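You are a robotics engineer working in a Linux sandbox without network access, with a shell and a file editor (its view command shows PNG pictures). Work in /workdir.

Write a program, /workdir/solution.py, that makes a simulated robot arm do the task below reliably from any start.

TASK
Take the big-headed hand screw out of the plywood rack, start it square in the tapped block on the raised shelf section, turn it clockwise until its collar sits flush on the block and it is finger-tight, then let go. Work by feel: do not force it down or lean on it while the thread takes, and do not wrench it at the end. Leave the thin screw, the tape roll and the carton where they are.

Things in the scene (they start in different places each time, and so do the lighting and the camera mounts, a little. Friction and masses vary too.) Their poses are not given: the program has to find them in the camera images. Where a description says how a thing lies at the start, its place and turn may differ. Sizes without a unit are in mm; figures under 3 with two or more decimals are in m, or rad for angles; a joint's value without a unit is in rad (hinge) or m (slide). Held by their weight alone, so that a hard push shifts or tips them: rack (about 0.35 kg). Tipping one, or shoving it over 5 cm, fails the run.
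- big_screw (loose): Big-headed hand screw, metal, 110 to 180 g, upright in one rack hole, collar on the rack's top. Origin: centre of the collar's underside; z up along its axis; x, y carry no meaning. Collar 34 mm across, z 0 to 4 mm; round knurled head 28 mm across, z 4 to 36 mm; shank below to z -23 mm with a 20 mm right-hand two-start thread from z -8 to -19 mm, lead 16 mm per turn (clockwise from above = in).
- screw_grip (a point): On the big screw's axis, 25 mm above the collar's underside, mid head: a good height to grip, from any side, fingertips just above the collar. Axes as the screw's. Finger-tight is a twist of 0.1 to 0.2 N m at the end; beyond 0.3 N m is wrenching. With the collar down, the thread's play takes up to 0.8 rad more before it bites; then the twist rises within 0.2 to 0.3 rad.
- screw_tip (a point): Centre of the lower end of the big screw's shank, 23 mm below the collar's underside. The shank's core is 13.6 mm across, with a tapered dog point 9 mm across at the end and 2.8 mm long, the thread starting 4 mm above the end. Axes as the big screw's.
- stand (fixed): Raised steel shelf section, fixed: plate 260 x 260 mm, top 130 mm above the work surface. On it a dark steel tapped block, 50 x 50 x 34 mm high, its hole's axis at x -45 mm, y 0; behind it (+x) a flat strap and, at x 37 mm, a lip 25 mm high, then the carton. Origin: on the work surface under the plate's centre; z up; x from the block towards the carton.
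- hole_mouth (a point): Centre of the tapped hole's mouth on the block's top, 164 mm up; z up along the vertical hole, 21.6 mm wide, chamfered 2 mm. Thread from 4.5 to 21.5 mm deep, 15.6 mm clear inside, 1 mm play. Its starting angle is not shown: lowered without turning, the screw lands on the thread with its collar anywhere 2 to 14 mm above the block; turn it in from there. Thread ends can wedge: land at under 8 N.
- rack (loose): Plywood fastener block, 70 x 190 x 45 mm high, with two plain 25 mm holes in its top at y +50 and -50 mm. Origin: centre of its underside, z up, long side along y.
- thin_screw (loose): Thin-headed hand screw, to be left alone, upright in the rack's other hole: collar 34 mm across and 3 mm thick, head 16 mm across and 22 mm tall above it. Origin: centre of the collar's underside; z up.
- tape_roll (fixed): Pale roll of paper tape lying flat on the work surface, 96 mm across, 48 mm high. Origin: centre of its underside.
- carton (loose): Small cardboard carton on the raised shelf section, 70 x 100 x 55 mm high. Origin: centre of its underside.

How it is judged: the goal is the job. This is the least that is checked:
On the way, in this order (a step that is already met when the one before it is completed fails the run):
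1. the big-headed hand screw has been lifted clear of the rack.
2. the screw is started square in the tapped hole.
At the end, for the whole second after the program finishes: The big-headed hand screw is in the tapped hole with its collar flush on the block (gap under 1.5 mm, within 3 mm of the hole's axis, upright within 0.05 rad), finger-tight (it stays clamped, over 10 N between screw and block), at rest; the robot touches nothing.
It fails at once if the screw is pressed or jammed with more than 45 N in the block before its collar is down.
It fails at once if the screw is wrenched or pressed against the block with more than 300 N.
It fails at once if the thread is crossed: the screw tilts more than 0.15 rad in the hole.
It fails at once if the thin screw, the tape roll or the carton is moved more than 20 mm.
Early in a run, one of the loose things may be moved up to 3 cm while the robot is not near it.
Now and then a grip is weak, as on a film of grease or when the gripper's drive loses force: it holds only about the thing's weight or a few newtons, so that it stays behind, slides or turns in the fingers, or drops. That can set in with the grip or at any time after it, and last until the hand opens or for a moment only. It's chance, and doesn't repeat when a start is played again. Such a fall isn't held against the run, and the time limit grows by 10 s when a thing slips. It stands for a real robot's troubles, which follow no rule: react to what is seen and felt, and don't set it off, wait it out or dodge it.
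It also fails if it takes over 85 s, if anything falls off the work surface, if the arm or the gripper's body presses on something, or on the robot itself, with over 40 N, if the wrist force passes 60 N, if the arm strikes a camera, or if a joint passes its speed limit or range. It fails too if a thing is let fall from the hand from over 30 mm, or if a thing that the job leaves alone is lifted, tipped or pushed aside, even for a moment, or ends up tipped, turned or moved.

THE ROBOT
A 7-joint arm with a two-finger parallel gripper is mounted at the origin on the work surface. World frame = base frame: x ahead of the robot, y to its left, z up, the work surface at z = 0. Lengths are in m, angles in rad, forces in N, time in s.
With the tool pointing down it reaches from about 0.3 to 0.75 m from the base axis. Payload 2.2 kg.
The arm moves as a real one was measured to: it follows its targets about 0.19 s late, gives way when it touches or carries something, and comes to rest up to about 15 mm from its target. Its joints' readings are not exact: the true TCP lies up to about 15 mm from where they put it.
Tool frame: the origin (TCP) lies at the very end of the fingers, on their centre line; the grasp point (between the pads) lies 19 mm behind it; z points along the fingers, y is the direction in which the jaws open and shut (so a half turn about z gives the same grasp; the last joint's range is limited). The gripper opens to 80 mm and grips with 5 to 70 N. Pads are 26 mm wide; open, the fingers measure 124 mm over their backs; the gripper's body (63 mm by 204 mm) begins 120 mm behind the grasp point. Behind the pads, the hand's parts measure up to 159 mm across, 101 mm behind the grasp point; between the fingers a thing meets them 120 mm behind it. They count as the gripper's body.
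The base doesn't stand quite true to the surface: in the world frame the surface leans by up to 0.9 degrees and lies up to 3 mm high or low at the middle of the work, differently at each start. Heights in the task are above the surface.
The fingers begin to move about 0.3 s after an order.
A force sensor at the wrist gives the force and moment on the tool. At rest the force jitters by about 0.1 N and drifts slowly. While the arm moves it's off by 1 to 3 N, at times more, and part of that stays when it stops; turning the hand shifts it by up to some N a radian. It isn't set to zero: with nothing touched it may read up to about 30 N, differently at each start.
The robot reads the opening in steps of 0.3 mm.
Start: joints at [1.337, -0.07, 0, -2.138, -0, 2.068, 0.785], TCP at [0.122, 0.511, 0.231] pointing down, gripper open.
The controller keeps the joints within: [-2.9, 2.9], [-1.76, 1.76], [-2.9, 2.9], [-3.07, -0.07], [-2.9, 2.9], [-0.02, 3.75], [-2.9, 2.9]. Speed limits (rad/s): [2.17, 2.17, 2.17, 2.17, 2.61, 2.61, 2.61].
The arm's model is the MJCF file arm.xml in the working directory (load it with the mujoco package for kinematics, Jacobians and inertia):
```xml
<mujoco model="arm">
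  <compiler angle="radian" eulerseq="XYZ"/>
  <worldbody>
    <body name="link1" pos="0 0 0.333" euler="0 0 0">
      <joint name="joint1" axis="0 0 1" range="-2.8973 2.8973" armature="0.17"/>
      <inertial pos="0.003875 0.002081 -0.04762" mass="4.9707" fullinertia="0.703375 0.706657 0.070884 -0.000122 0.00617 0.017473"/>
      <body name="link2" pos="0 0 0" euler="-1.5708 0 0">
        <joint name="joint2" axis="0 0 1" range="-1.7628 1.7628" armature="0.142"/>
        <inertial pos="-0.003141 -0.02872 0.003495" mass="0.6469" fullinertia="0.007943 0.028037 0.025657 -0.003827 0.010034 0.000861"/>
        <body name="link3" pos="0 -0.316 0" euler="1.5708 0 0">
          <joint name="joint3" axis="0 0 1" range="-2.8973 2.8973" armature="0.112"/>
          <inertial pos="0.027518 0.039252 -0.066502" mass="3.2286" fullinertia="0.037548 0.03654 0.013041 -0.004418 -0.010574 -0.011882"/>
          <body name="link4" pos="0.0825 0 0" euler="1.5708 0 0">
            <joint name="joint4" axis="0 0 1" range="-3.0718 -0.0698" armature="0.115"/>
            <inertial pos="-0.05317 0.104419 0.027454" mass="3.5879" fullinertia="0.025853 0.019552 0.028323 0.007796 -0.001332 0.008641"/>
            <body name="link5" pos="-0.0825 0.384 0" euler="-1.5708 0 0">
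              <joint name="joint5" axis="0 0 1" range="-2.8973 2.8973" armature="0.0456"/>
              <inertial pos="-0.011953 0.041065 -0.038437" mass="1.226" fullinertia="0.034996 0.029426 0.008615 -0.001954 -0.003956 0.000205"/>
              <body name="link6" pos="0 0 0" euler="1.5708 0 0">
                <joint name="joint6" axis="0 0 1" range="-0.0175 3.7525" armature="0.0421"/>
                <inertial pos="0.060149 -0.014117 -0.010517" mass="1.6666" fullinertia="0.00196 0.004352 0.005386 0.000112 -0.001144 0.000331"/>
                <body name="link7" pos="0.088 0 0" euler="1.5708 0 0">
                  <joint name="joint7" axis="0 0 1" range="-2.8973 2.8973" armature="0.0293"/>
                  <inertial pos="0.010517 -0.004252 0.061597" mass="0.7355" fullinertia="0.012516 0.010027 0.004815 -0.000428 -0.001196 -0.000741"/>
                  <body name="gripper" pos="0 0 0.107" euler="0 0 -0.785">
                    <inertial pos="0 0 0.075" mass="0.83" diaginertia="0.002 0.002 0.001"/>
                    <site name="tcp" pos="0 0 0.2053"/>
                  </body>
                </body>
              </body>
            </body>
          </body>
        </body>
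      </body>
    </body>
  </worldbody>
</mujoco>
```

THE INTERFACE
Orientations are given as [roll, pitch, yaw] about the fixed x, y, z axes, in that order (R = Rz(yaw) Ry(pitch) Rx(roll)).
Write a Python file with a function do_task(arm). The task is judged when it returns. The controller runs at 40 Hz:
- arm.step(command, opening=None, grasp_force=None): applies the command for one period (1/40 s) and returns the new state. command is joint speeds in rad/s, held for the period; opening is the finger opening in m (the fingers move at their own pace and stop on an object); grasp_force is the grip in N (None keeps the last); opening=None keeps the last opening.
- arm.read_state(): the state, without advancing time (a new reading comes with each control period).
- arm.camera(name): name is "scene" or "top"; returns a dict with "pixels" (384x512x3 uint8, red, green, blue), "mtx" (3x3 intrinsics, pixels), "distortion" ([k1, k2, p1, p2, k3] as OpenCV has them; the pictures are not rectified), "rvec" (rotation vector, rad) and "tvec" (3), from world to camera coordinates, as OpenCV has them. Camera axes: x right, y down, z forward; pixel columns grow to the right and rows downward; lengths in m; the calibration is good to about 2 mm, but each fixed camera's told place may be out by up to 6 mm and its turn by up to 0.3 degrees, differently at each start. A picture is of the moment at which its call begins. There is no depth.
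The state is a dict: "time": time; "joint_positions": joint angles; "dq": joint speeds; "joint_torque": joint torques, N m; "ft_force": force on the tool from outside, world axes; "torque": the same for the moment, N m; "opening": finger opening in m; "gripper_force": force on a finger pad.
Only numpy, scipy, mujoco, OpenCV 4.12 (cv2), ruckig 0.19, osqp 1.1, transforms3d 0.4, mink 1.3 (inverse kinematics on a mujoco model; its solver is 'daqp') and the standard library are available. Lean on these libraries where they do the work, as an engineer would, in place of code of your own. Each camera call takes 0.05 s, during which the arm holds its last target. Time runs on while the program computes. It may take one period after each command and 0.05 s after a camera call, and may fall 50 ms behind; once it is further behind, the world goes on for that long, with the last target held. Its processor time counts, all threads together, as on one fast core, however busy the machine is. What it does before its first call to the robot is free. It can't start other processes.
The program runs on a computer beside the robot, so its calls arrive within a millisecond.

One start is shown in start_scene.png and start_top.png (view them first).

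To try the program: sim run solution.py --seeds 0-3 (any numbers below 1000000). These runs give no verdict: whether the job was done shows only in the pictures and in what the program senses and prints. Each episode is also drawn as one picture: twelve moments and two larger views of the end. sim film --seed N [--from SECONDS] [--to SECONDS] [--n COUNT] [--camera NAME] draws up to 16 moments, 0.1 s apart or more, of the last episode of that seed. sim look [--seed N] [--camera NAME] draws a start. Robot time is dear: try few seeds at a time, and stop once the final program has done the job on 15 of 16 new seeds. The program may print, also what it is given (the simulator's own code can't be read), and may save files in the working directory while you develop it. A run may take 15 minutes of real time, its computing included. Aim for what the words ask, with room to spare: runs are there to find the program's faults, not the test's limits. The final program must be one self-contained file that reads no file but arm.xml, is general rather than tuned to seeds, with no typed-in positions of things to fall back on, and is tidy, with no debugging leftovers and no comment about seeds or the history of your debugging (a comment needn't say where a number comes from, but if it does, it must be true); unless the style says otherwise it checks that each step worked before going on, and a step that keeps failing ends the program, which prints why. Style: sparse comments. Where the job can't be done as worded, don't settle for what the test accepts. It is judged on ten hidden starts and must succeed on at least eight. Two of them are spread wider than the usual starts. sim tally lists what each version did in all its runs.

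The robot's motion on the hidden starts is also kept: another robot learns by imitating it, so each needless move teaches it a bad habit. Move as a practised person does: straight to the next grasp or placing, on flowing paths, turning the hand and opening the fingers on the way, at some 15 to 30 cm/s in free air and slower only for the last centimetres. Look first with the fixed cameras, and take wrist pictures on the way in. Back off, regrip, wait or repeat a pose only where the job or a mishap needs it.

View /workdir/start_scene.png

View /workdir/start_top.png

```bash
cd /workdir; ls -la; sim --help; sim run --help; sim look --help; sim film --help; nproc; python -V
```

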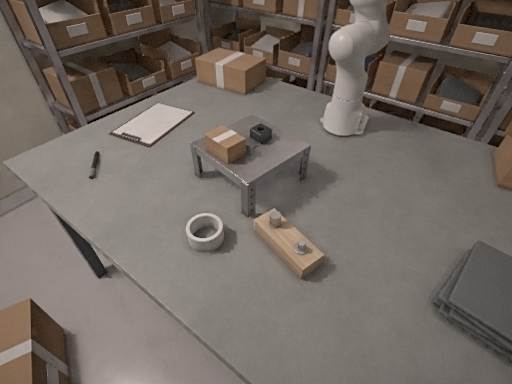

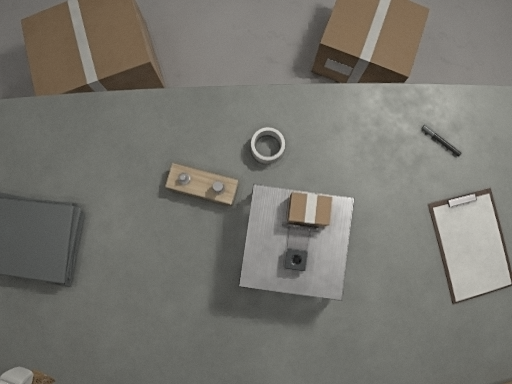

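```text
total 500
drwxr-xr-x  3 agent agent   4096 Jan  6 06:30 .
drwxr-xr-x 23 root  root    4096 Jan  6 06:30 ..
-rw-r--r--  1 agent agent   2537 Jan  1  1970 arm.xml
drwxr-xr-x  2 agent agent   4096 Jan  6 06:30 pics
-rw-r--r--  1 agent agent 265014 Jan  1  1970 start_scene.png
-rw-r--r--  1 agent agent 227142 Jan  1  1970 start_top.png
usage: sim [-h] {run,look,film,tally} ...

positional arguments:
  {run,look,film,tally}

options:
  -h, --help            show this help message and exit
usage: sim run [-h] [--seeds SEEDS] [--film] program

positional arguments:
  program

options:
  -h, --help     show this help message and exit
  --seeds SEEDS
  --film
usage: sim look [-h] [--seed SEED] [--camera CAMERA]

options:
  -h, --help       show this help message and exit
  --seed SEED
  --camera CAMERA
usage: sim film [-h] [--seed SEED] [--from START] [--to STOP] [--n N]
                [--camera CAMERA]

options:
  -h, --help       show this help message and exit
  --seed SEED
  --from START
  --to STOP
  --n N
  --camera CAMERA
4
Python 3.13.15
```

```bash
cd /workdir; ls pics; mkdir -p data; cat > grab.py <<'E'
import numpy as np, pickle, os, time
def do_task(arm):
    d={n:arm.camera(n) for n in ("scene","top")}
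    d['s']=arm.read_state()
    d['more']=[{n:arm.camera(n)['pixels'] for n in ("scene","top")} for i in range(2)]
    k=len(os.listdir('data'))
    pickle.dump(d,open(f'data/{k}.pkl','wb'))
    print(k,d['s'])
    for n in ("scene","top"): print({a:b for a,b in d[n].items() if a!='pixels'})
E
time sim run grab.py --seeds 0-1; sim look --seed 2; sim tally; ls pics data
```

```text
seed 0: ran (1.6 s)
  peaks (forces smoothed over 0.04 s; joint_speed as a share of its limit): {'wrist_N': 0.03, 'joint_speed': 0.0}
  printed:
    0 {'time': 0.1, 'joint_positions': array([ 1.33698652e+00, -7.07555916e-02, -1.66913835e-03, -2.13825294e+00,
           -1.26157125e-05,  2.06797167e+00,  7.85004345e-01]), 'dq': array([ 3.81065270e-05,  4.54868660e-04,  1.55079379e-04,  3.36828442e-03,
           -1.78272154e-03, -6.81426085e-04, -1.47560581e-04]), 'joint_torque': array([  0.16680995, -27.83768429,   0.18881959,  22.48145384,
             0.59808378,   2.28155527,   0.04150311]), 'ft_force': array([  8.81402687,  17.18187742, -28.98705335]), 'torque': array([ 0.4545777 , -0.56327635, -0.1899627 ]), 'gripper_force': 0.0, 'opening': 0.08059999999999999}
    {'mtx': array([[291.33302286,   0.        , 254.29359726],
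           [  0.        , 291.33302286, 189.74423848],
           [  0.        ,   0.        ,   1.        ]]), 'distortion': array([-0.00622094,  0.        ,  0.        ,  0.        ,  0.        ]), 'rvec': array([ 1.16547987,  2.34210423, -0.95626708]), 'tvec': array([ 0.35036937, -0.26386619,  1.2261261 ])}
    {'mtx': array([[440.02654845,   0.        , 249.51861353],
           [  0.        , 440.02654845, 196.07621407],
           [  0.        ,   0.        ,   1.        ]]), 'distortion': array([-0.17231744,  0.        ,  0.        ,  0.        ,  0.        ]), 'rvec': array([ 2.14040474, -2.15708279,  0.13892354]), 'tvec': array([7.94622979e-04, 6.27024355e-01, 1.17757245e+00])}
seed 1: ran (1.6 s)
  peaks (forces smoothed over 0.04 s; joint_speed as a share of its limit): {'wrist_N': 0.03, 'joint_speed': 0.0}
  printed:
    1 {'time': 0.1, 'joint_positions': array([ 1.33701445e+00, -7.07423387e-02, -1.62225681e-03, -2.13826694e+00,
            1.24724471e-05,  2.06793054e+00,  7.84996099e-01]), 'dq': array([ 3.99735426e-04,  3.48922794e-04,  5.43841217e-04, -6.51087497e-04,
           -1.81874941e-04,  1.65161167e-05, -3.29635495e-04]), 'joint_torque': array([-1.05542460e-01, -2.74493140e+01, -9.38120331e-02,  2.26447676e+01,
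            6.43059107e-01,  2.32056367e+00,  1.96287501e-02]), 'ft_force': array([  2.83318391, -16.28302586,  -7.46386914]), 'torque': array([-0.20301253,  0.05342512, -0.18253599]), 'gripper_force': 0.0, 'opening': 0.08059999999999999}
    {'mtx': array([[291.33302286,   0.        , 254.29359726],
           [  0.        , 291.33302286, 189.74423848],
           [  0.        ,   0.        ,   1.        ]]), 'distortion': array([-0.00622094,  0.        ,  0.        ,  0.        ,  0.        ]), 'rvec': array([ 1.20636491,  2.28019314, -0.97263311]), 'tvec': array([ 0.31879123, -0.2748017 ,  1.21065273])}
    {'mtx': array([[440.02654845,   0.        , 249.51861353],
           [  0.        , 440.02654845, 196.07621407],
           [  0.        ,   0.        ,   1.        ]]), 'distortion': array([-0.17231744,  0.        ,  0.        ,  0.        ,  0.        ]), 'rvec': array([ 2.13076479, -2.17424088,  0.14085353]), 'tvec': array([0.02389353, 0.62358847, 1.19985764])}
2 run
picture: /workdir/pics/look_1.png
version 1, grab.py: 2 runs, on seeds 0-1; peak wrist force 0 N, highest fall 0 mm, largest shift of a thing to be left alone 0 mm
The program as it stands hasn't run.
data:
0.pkl
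1.pkl

pics:
look_1.png

real	0m3.531s
user	0m0.036s
sys	0m0.004s
```

```bash
cd /workdir; sim run grab.py --seeds 2-23 >/dev/null; ls data pics; cat > mont.py <<'E'
import pickle,cv2,numpy as np
for n in ('scene','top'):
    ims=[pickle.load(open(f'data/{k}.pkl','rb'))[n]['pixels'][...,::-1] for k in range(12)]
    cv2.imwrite(f'm_{n}.png',np.vstack([np.hstack(ims[i:i+4]) for i in range(0,12,4)]))
E
python mont.py; python -c "import matplotlib; print('mpl')"
```

View /workdir/m_scene.png

View /workdir/m_top.png

```text
data:
0.pkl
1.pkl
10.pkl
11.pkl
12.pkl
13.pkl
14.pkl
15.pkl
16.pkl
17.pkl
18.pkl
19.pkl
2.pkl
20.pkl
21.pkl
22.pkl
23.pkl
3.pkl
4.pkl
5.pkl
6.pkl
7.pkl
8.pkl
9.pkl

pics:
look_1.png
Traceback (most recent call last):
  File "<string>", line 1, in <module>
    import matplotlib; print('mpl')
    ^^^^^^^^^^^^^^^^^
ModuleNotFoundError: No module named 'matplotlib'
```

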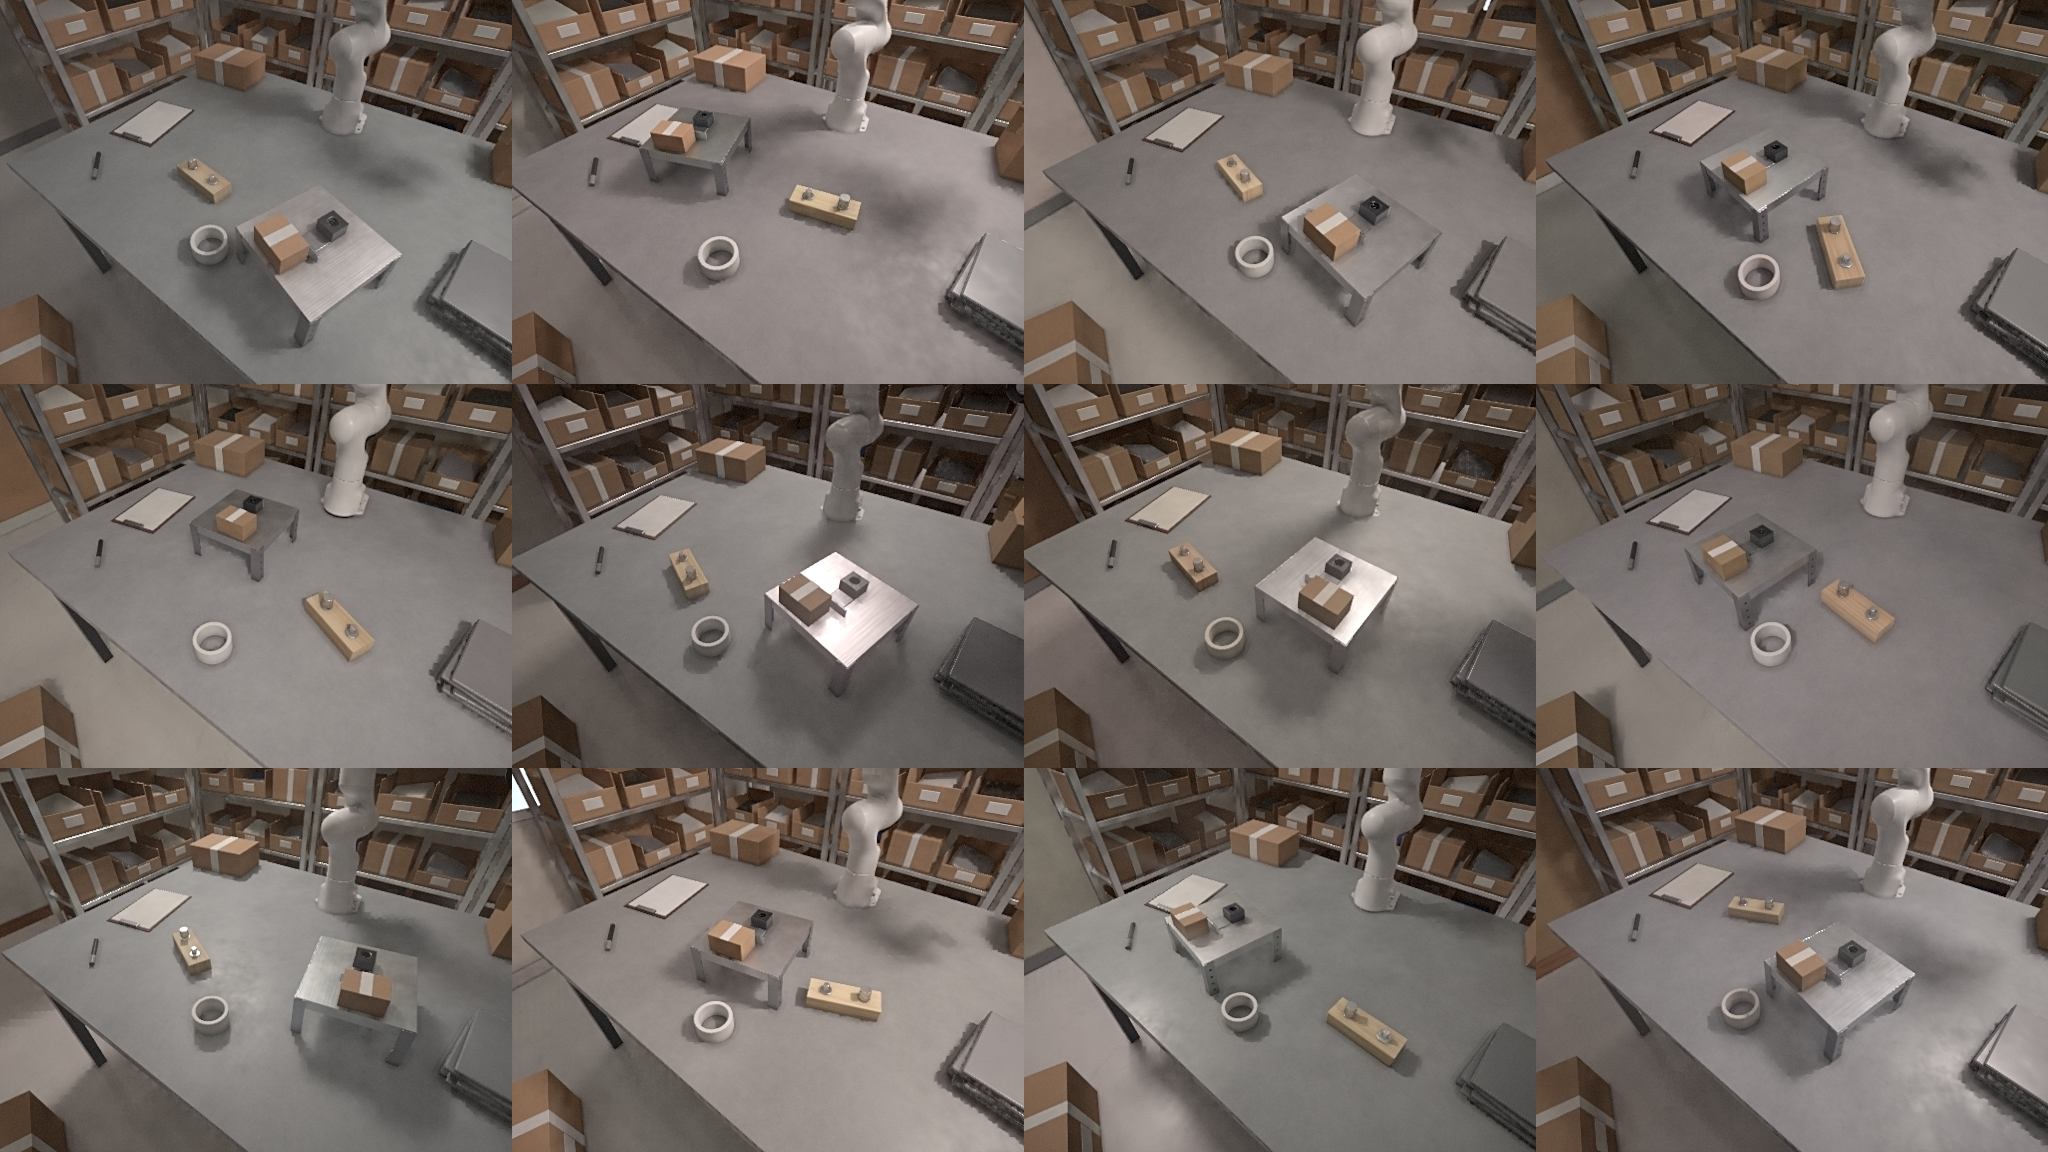

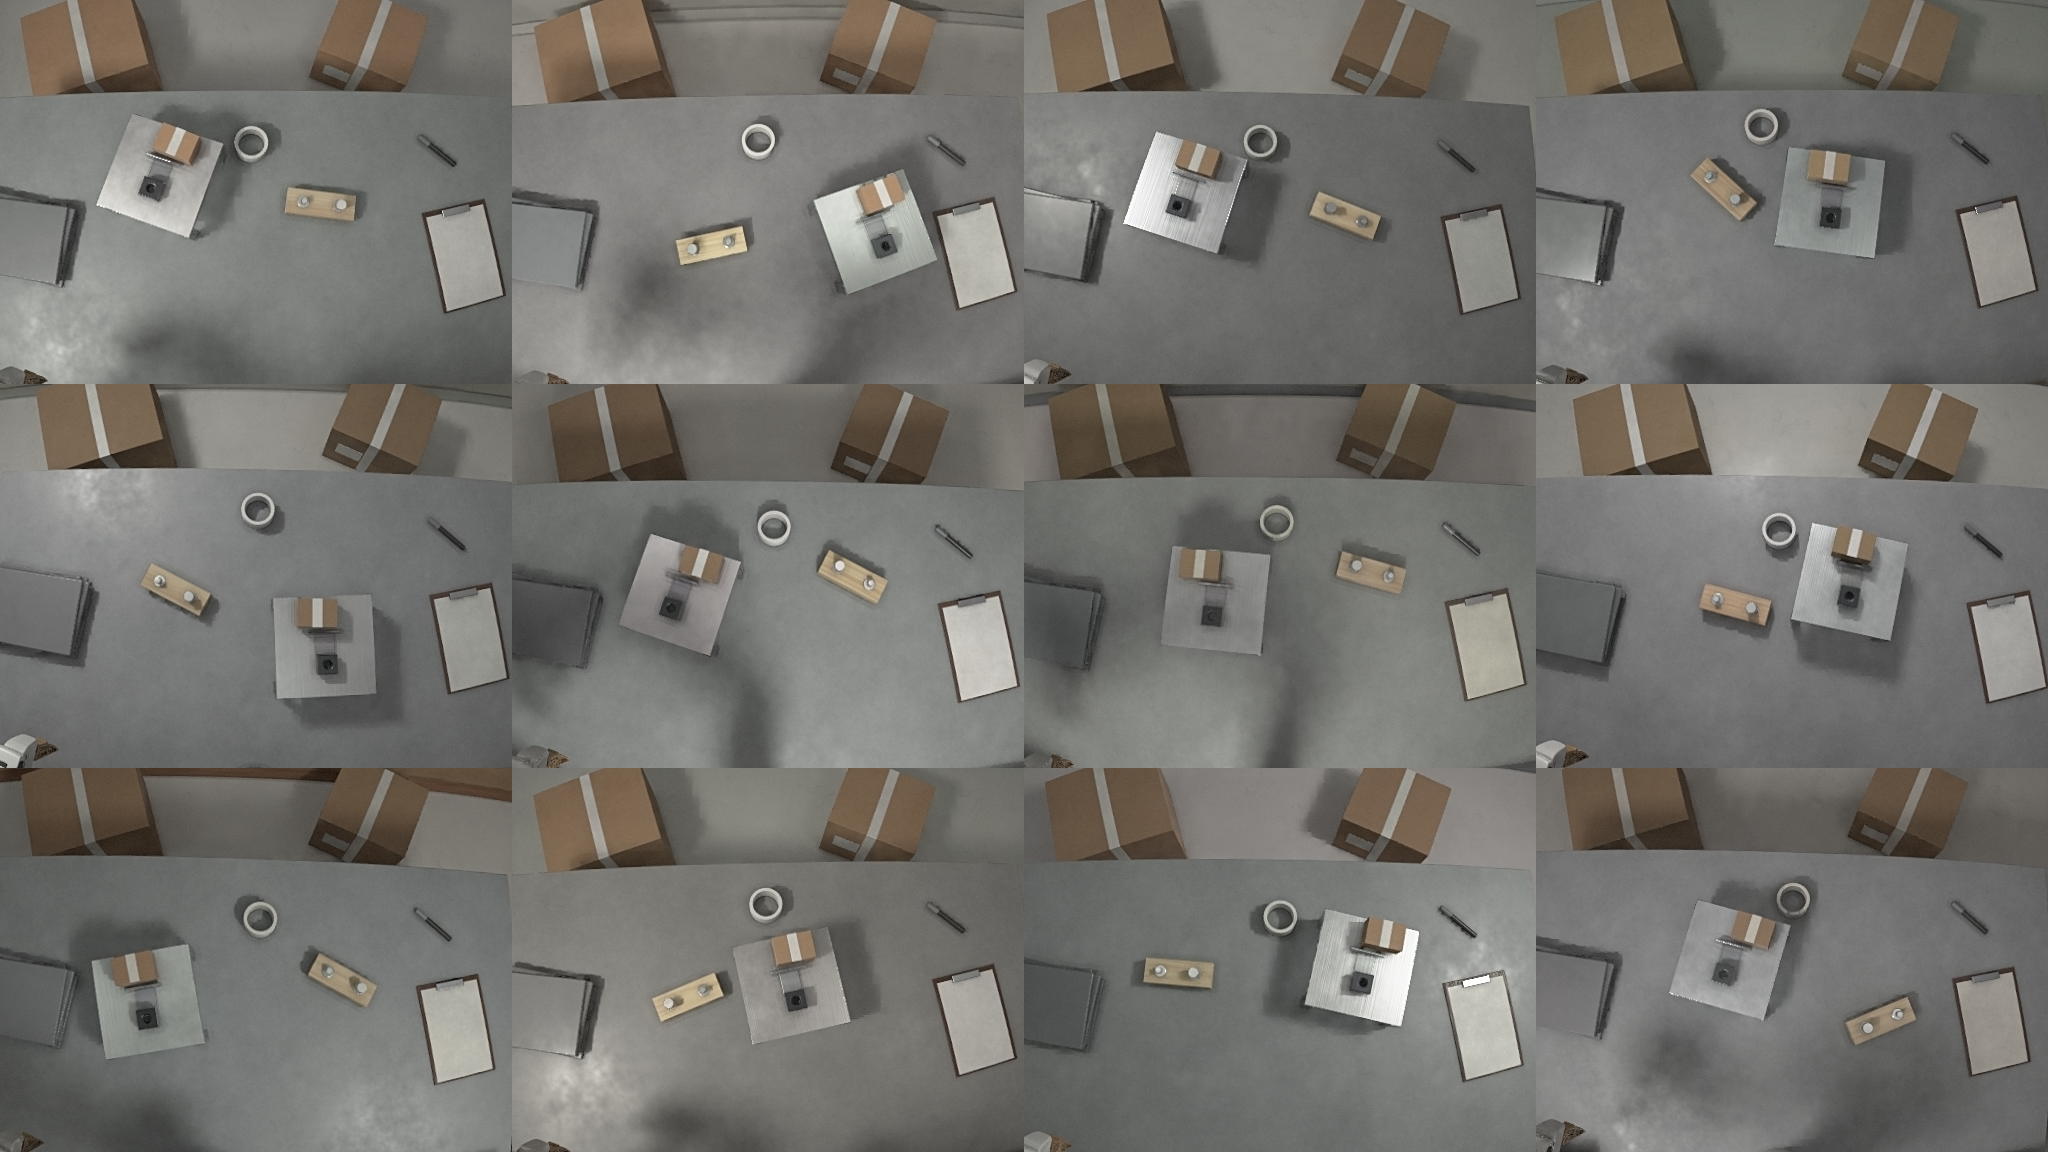

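```bash
cd /workdir; cat > z.py <<'E'
import pickle,cv2,numpy as np
def proj(c,P): return cv2.projectPoints(np.asarray(P,float).reshape(-1,3),c['rvec'],c['tvec'],c['mtx'],c['distortion'])[0].reshape(-1,2)
def ortho(c,z,res=.002):
    xs=np.arange(.9,.2,-res); ys=np.arange(.55,-.55,-res)
    X,Y=np.meshgrid(xs,ys,indexing='ij'); uv=proj(c,np.c_[X.ravel(),Y.ravel(),np.full(X.size,z)]).astype('f4').reshape(*X.shape,2)
    return cv2.remap(c['pixels'],uv,None,cv2.INTER_CUBIC)
if __name__=='__main__':
  ims=[]
  for k in range(12,24):
    d=pickle.load(open(f'data/{k}.pkl','rb'))
    ims.append(ortho(d['top'],.164)[...,::-1])
  for n in ('top','scene'):
    c=d[n]; R=cv2.Rodrigues(c['rvec'])[0]; print(n,-R.T@c['tvec'], np.std(c['pixels'].astype(float)-d['more'][0][n])/1.414)
  cv2.imwrite('m.png',np.vstack([np.hstack(ims[i:i+3]) for i in range(0,12,3)]))
  d=pickle.load(open(f'data/6.pkl','rb'))
  a=cv2.resize(d['top']['pixels'][140:290,120:400,::-1],None,fx=6,fy=6,interpolation=cv2.INTER_CUBIC)
  b=cv2.resize(d['scene']['pixels'][140:270,120:400,::-1],None,fx=6,fy=6,interpolation=cv2.INTER_CUBIC)
  cv2.imwrite('m2.png',np.vstack([a,b]))
E
python z.py
```

View /workdir/m.png

View /workdir/m2.png

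```text
top [0.46093521 0.02386959 1.28466107] 1.4927609444370513
scene [1.06137752 0.35503539 0.65113646] 1.6838752008373892
```

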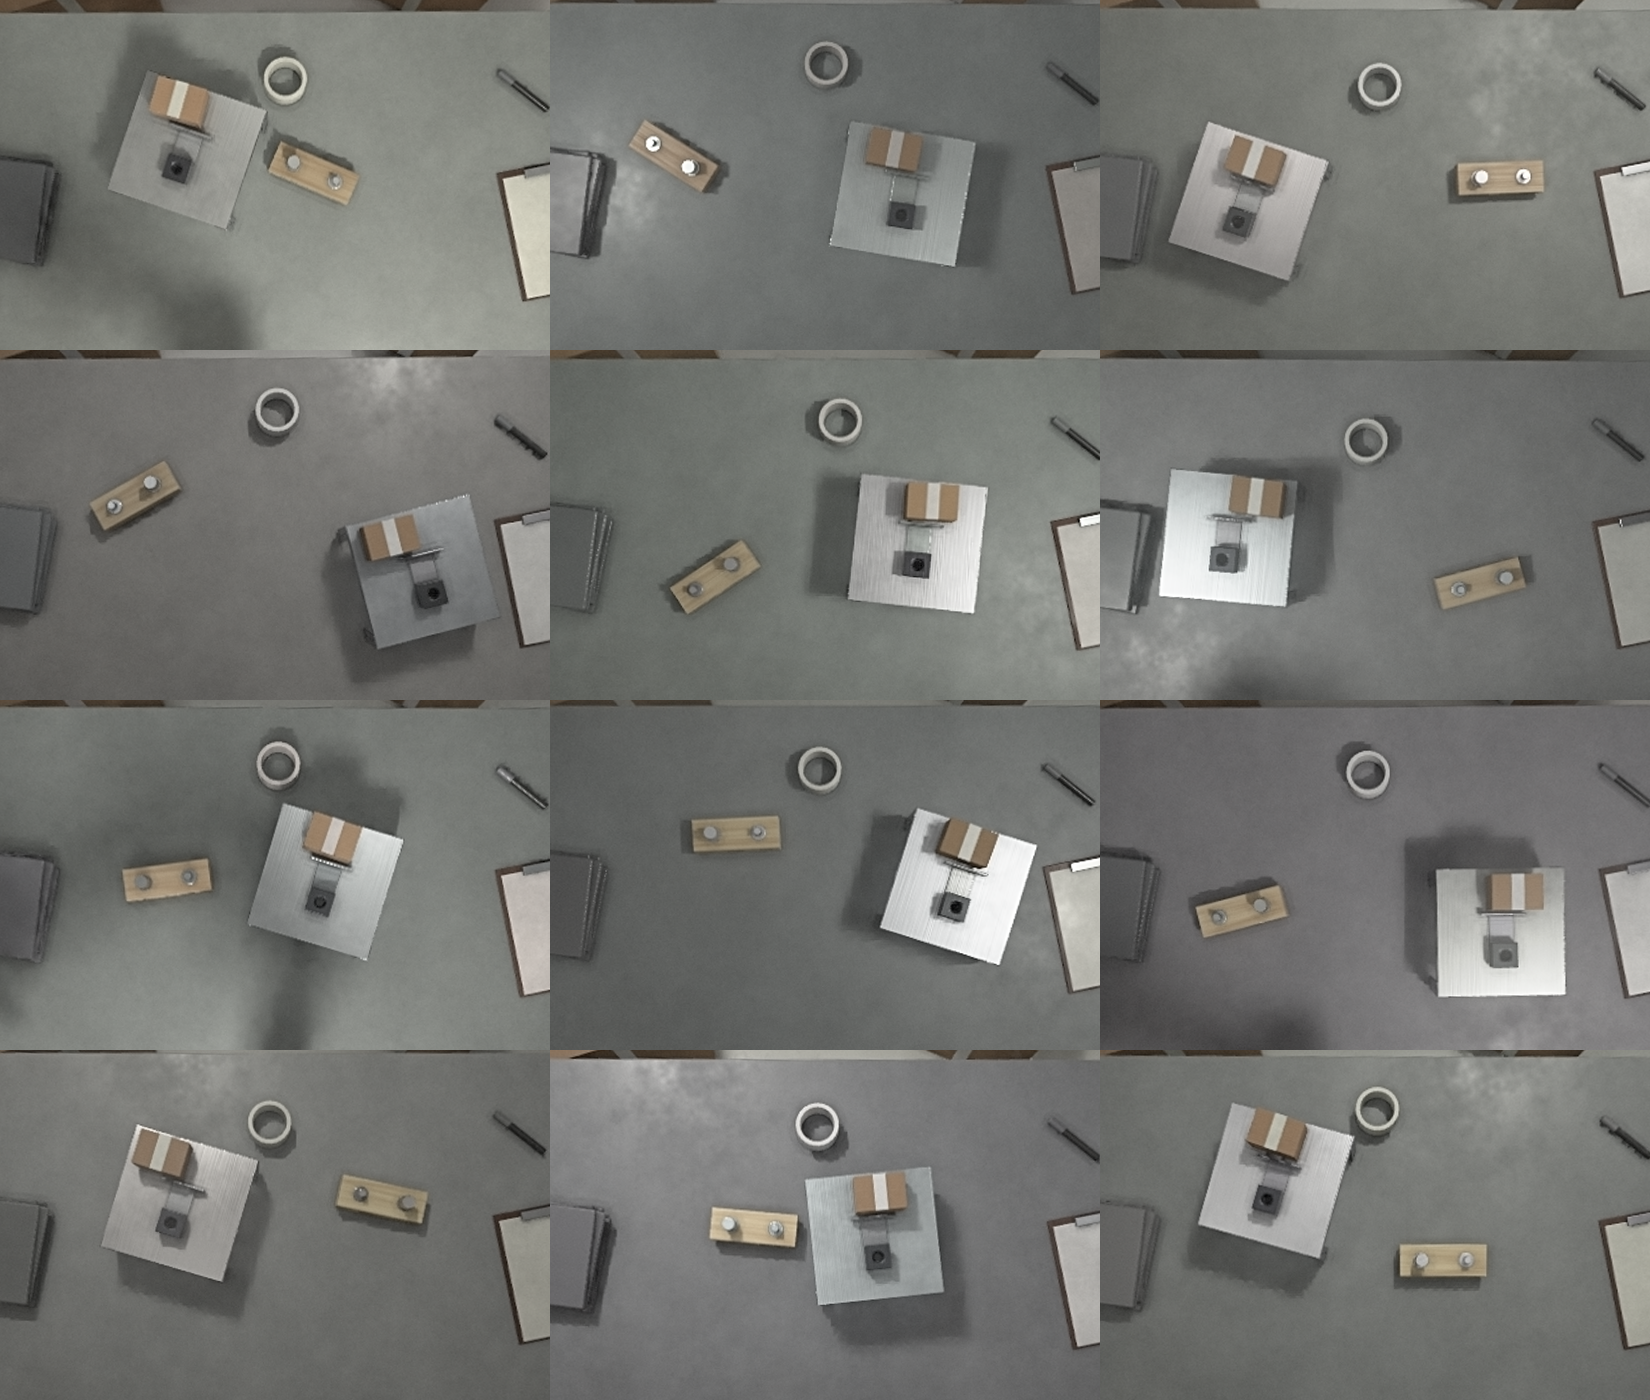

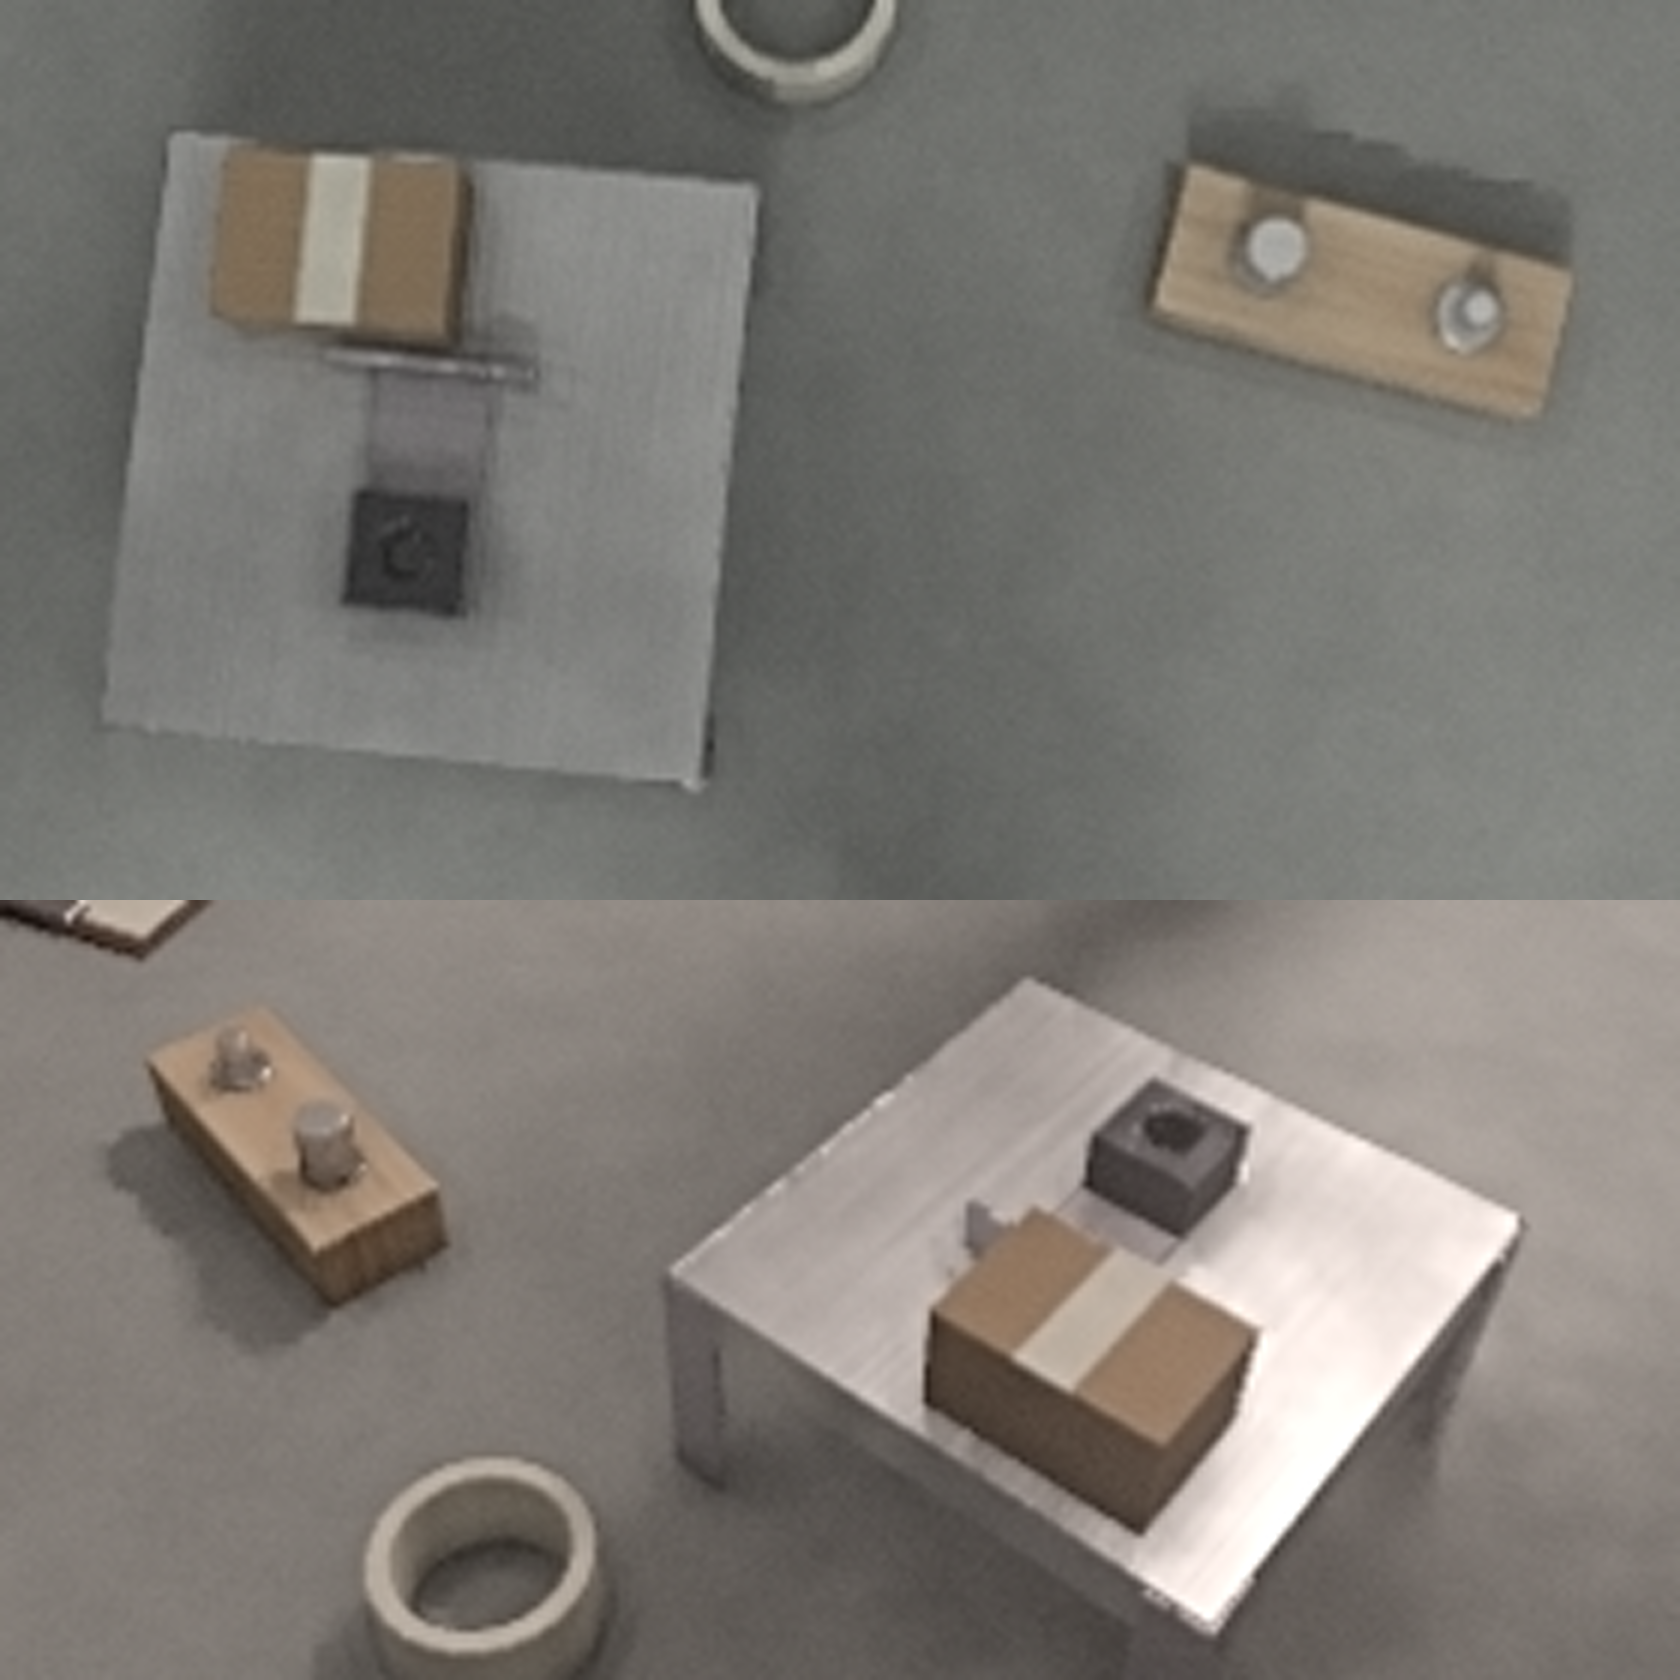

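```bash
cd /workdir; cat > vis.py <<'E'
import cv2
import mujoco
import numpy as np
from scipy.optimize import least_squares, minimize

cv2.setNumThreads(1)

RACK_SIZE = np.array([0.070, 0.190, 0.045])
BLOCK_SIZE = np.array([0.050, 0.050, 0.034])
MOUTH_Z = 0.164


class Failure(Exception):
    pass


def rot_z(a):
    c, s = np.cos(a), np.sin(a)
    return np.array([[c, -s, 0], [s, c, 0], [0, 0, 1.0]])


class View:
    """One picture with its calibration."""

    def __init__(self, shot):
        self.rgb = shot["pixels"].astype(np.float32)
        self.K, self.dist = np.array(shot["mtx"]), np.array(shot["distortion"])
        self.rvec, self.t = np.array(shot["rvec"]), np.array(shot["tvec"])
        self.R = cv2.Rodrigues(self.rvec)[0]
        self.eye = -self.R.T @ self.t

    def project(self, points):
        p = np.asarray(points, float)
        uv = cv2.projectPoints(p.reshape(-1, 3), self.rvec, self.t, self.K, self.dist)[0]
        return uv.reshape(p.shape[:-1] + (2,))

    def patch(self, origin, du, dv, size):
        """Resample the picture on the plane origin + column * du + row * dv."""
        H = np.c_[self.R @ du, self.R @ dv, self.R @ origin + self.t]
        maps = cv2.initUndistortRectifyMap(self.K, self.dist, np.linalg.inv(H), np.eye(3), size, cv2.CV_32FC1)
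        return cv2.remap(self.rgb, *maps, cv2.INTER_LINEAR, borderMode=cv2.BORDER_REPLICATE)

    def sample(self, uv):
        return cv2.remap(self.rgb, uv.astype(np.float32), None, cv2.INTER_CUBIC, borderMode=cv2.BORDER_REPLICATE)


def woodiness(rgb):
    return (rgb[..., 0] - rgb[..., 2]) / (rgb[..., 0] + rgb[..., 2] + 10)


def rect_kernel(size, rim, yaw, res):
    """Kernels that average a turned rectangle and the band around it."""
    n = int((np.hypot(*size[:2]) / 2 + rim) / res) + 1
    x, y = np.meshgrid(*[np.arange(-n, n + 1) * res] * 2)
    u, v = np.cos(yaw) * x + np.sin(yaw) * y, np.cos(yaw) * y - np.sin(yaw) * x
    out = np.maximum(abs(u) - size[0] / 2, abs(v) - size[1] / 2)
    inner = np.clip(0.5 - out / res, 0, 1)
    band = np.clip(0.5 - (out - rim) / res, 0, 1) - inner
    return (inner / inner.sum()).astype(np.float32), (band / band.sum()).astype(np.float32)


def plan_view(view, z, res):
    origin = np.array([0.2, -0.55, z])
    return origin, view.patch(origin, [res, 0, 0], [0, res, 0], (int(0.66 / res), int(1.1 / res)))


def best_rect(img, size, rim, yaws, res, weight=1.0):
    best = (-np.inf,)
    for yaw in yaws:
        inner, band = rect_kernel(size, rim, yaw, res)
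        _, score, _, at = cv2.minMaxLoc(cv2.filter2D(img, -1, inner - band) * weight)
        best = max(best, (score, at[0] * res, at[1] * res, yaw))
    return best


def rough_rack(top, res=0.005):
    origin, img = plan_view(top, RACK_SIZE[2], res)
    w = woodiness(img)
    wood = np.clip((w - np.median(w) - 0.05) / 0.08, 0, 1)
    score, x, y, yaw = best_rect(wood, RACK_SIZE, 0.02, np.arange(-1.57, 1.57, 0.131), res)
    return score, origin + [x, y, 0], yaw


def rough_block(top, rack, res=0.004):
    origin, img = plan_view(top, MOUTH_Z, res)
    w = woodiness(img)
    brown = w - np.median(w) > 0.08
    dark = -np.log(img.mean(2) + 10)
    # The block is grey on a grey plate, with the brown carton about 130 mm away.
    gap = cv2.distanceTransform((~cv2.morphologyEx(brown.astype(np.uint8), cv2.MORPH_OPEN, np.ones((5, 5))).astype(bool)).astype(np.uint8), cv2.DIST_L2, 3) * res
    weight = ((gap > 0.045) & (gap < 0.16)).astype(np.float32)
    score, x, y, yaw = best_rect(dark, BLOCK_SIZE, 0.014, np.arange(-0.785, 0.785, 0.131), res, weight)
    return score, origin + [x, y, 0], yaw
E
cat > t1.py <<'E'
import pickle,time
from vis import *
for k in range(24):
    d=pickle.load(open(f'data/{k}.pkl','rb')); top=View(d['top'])
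    t=time.time(); r=rough_rack(top); t1=time.time(); b=rough_block(top,r)
    print(k,'%.2f'%r[0],r[1].round(3),'%.2f | %.2f'%(r[2],b[0]),b[1].round(3),'%.2f'%b[2],'%.3f %.3f'%(t1-t,time.time()-t1))
E
python t1.py
```

```text
0 0.67 [ 0.6   -0.2    0.045] -0.13 | 0.58 [0.636 0.246 0.164] -0.26 0.044 0.030
1 0.61 [0.49  0.15  0.045] 0.26 | 0.55 [ 0.476 -0.294  0.164] 0.39 0.041 0.027
2 0.65 [ 0.575 -0.21   0.045] -0.39 | 0.72 [0.584 0.242 0.164] -0.26 0.042 0.026
3 0.72 [0.64  0.17  0.045] -0.78 | 0.67 [ 0.544 -0.11   0.164] -0.13 0.038 0.027
4 0.68 [0.57  0.23  0.045] -0.39 | 0.59 [ 0.38  -0.178  0.164] 0.00 0.039 0.026
5 0.63 [ 0.64  -0.24   0.045] -0.52 | 0.58 [0.536 0.246 0.164] -0.26 0.037 0.026
6 0.61 [ 0.655 -0.275  0.045] -0.26 | 0.53 [0.524 0.15  0.164] -0.13 0.036 0.026
7 0.71 [0.55  0.16  0.045] -0.26 | 0.63 [ 0.568 -0.142  0.164] -0.13 0.036 0.026
8 0.66 [ 0.585 -0.27   0.045] -0.52 | 0.69 [0.468 0.246 0.164] 0.26 0.037 0.026
9 0.57 [0.545 0.21  0.045] 0.40 | 0.68 [ 0.524 -0.078  0.164] 0.13 0.037 0.026
10 0.65 [0.595 0.265 0.045] -0.13 | 0.74 [ 0.56  -0.222  0.164] -0.13 0.036 0.025
11 0.64 [ 0.45  -0.28   0.045] 0.40 | 0.41 [0.564 0.15  0.164] -0.26 0.034 0.025
12 0.71 [ 0.57  -0.085  0.045] -0.39 | 0.56 [0.564 0.198 0.164] -0.26 0.037 0.026
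13 0.59 [0.6   0.33  0.045] -0.52 | 0.53 [ 0.472 -0.15   0.164] -0.13 0.036 0.026
14 0.48 [ 0.555 -0.275  0.045] 0.00 | 0.48 [0.456 0.274 0.164] -0.39 0.041 0.026
15 0.48 [0.62  0.305 0.045] 0.53 | 0.50 [ 0.412 -0.314  0.164] 0.26 0.036 0.029
16 0.65 [0.445 0.245 0.045] 0.53 | 0.78 [ 0.472 -0.182  0.164] -0.13 0.039 0.025
17 0.55 [ 0.43  -0.235  0.045] 0.26 | 0.49 [0.484 0.302 0.164] 0.00 0.036 0.024
18 0.67 [0.55  0.24  0.045] 0.13 | 0.58 [ 0.5   -0.09   0.164] -0.26 0.035 0.024
19 0.67 [0.65  0.2   0.045] 0.00 | 0.79 [ 0.488 -0.254  0.164] -0.26 0.035 0.024
20 0.67 [0.48  0.29  0.045] 0.26 | 0.35 [ 0.392 -0.258  0.164] 0.00 0.034 0.024
21 0.61 [ 0.61  -0.24   0.045] -0.26 | 0.39 [0.552 0.206 0.164] -0.26 0.034 0.024
22 0.62 [0.555 0.155 0.045] -0.13 | 0.55 [0.752 0.018 0.164] -0.39 0.036 0.024
23 0.64 [ 0.48  -0.15   0.045] 0.00 | 0.68 [0.6   0.218 0.164] -0.26 0.036 0.026
```

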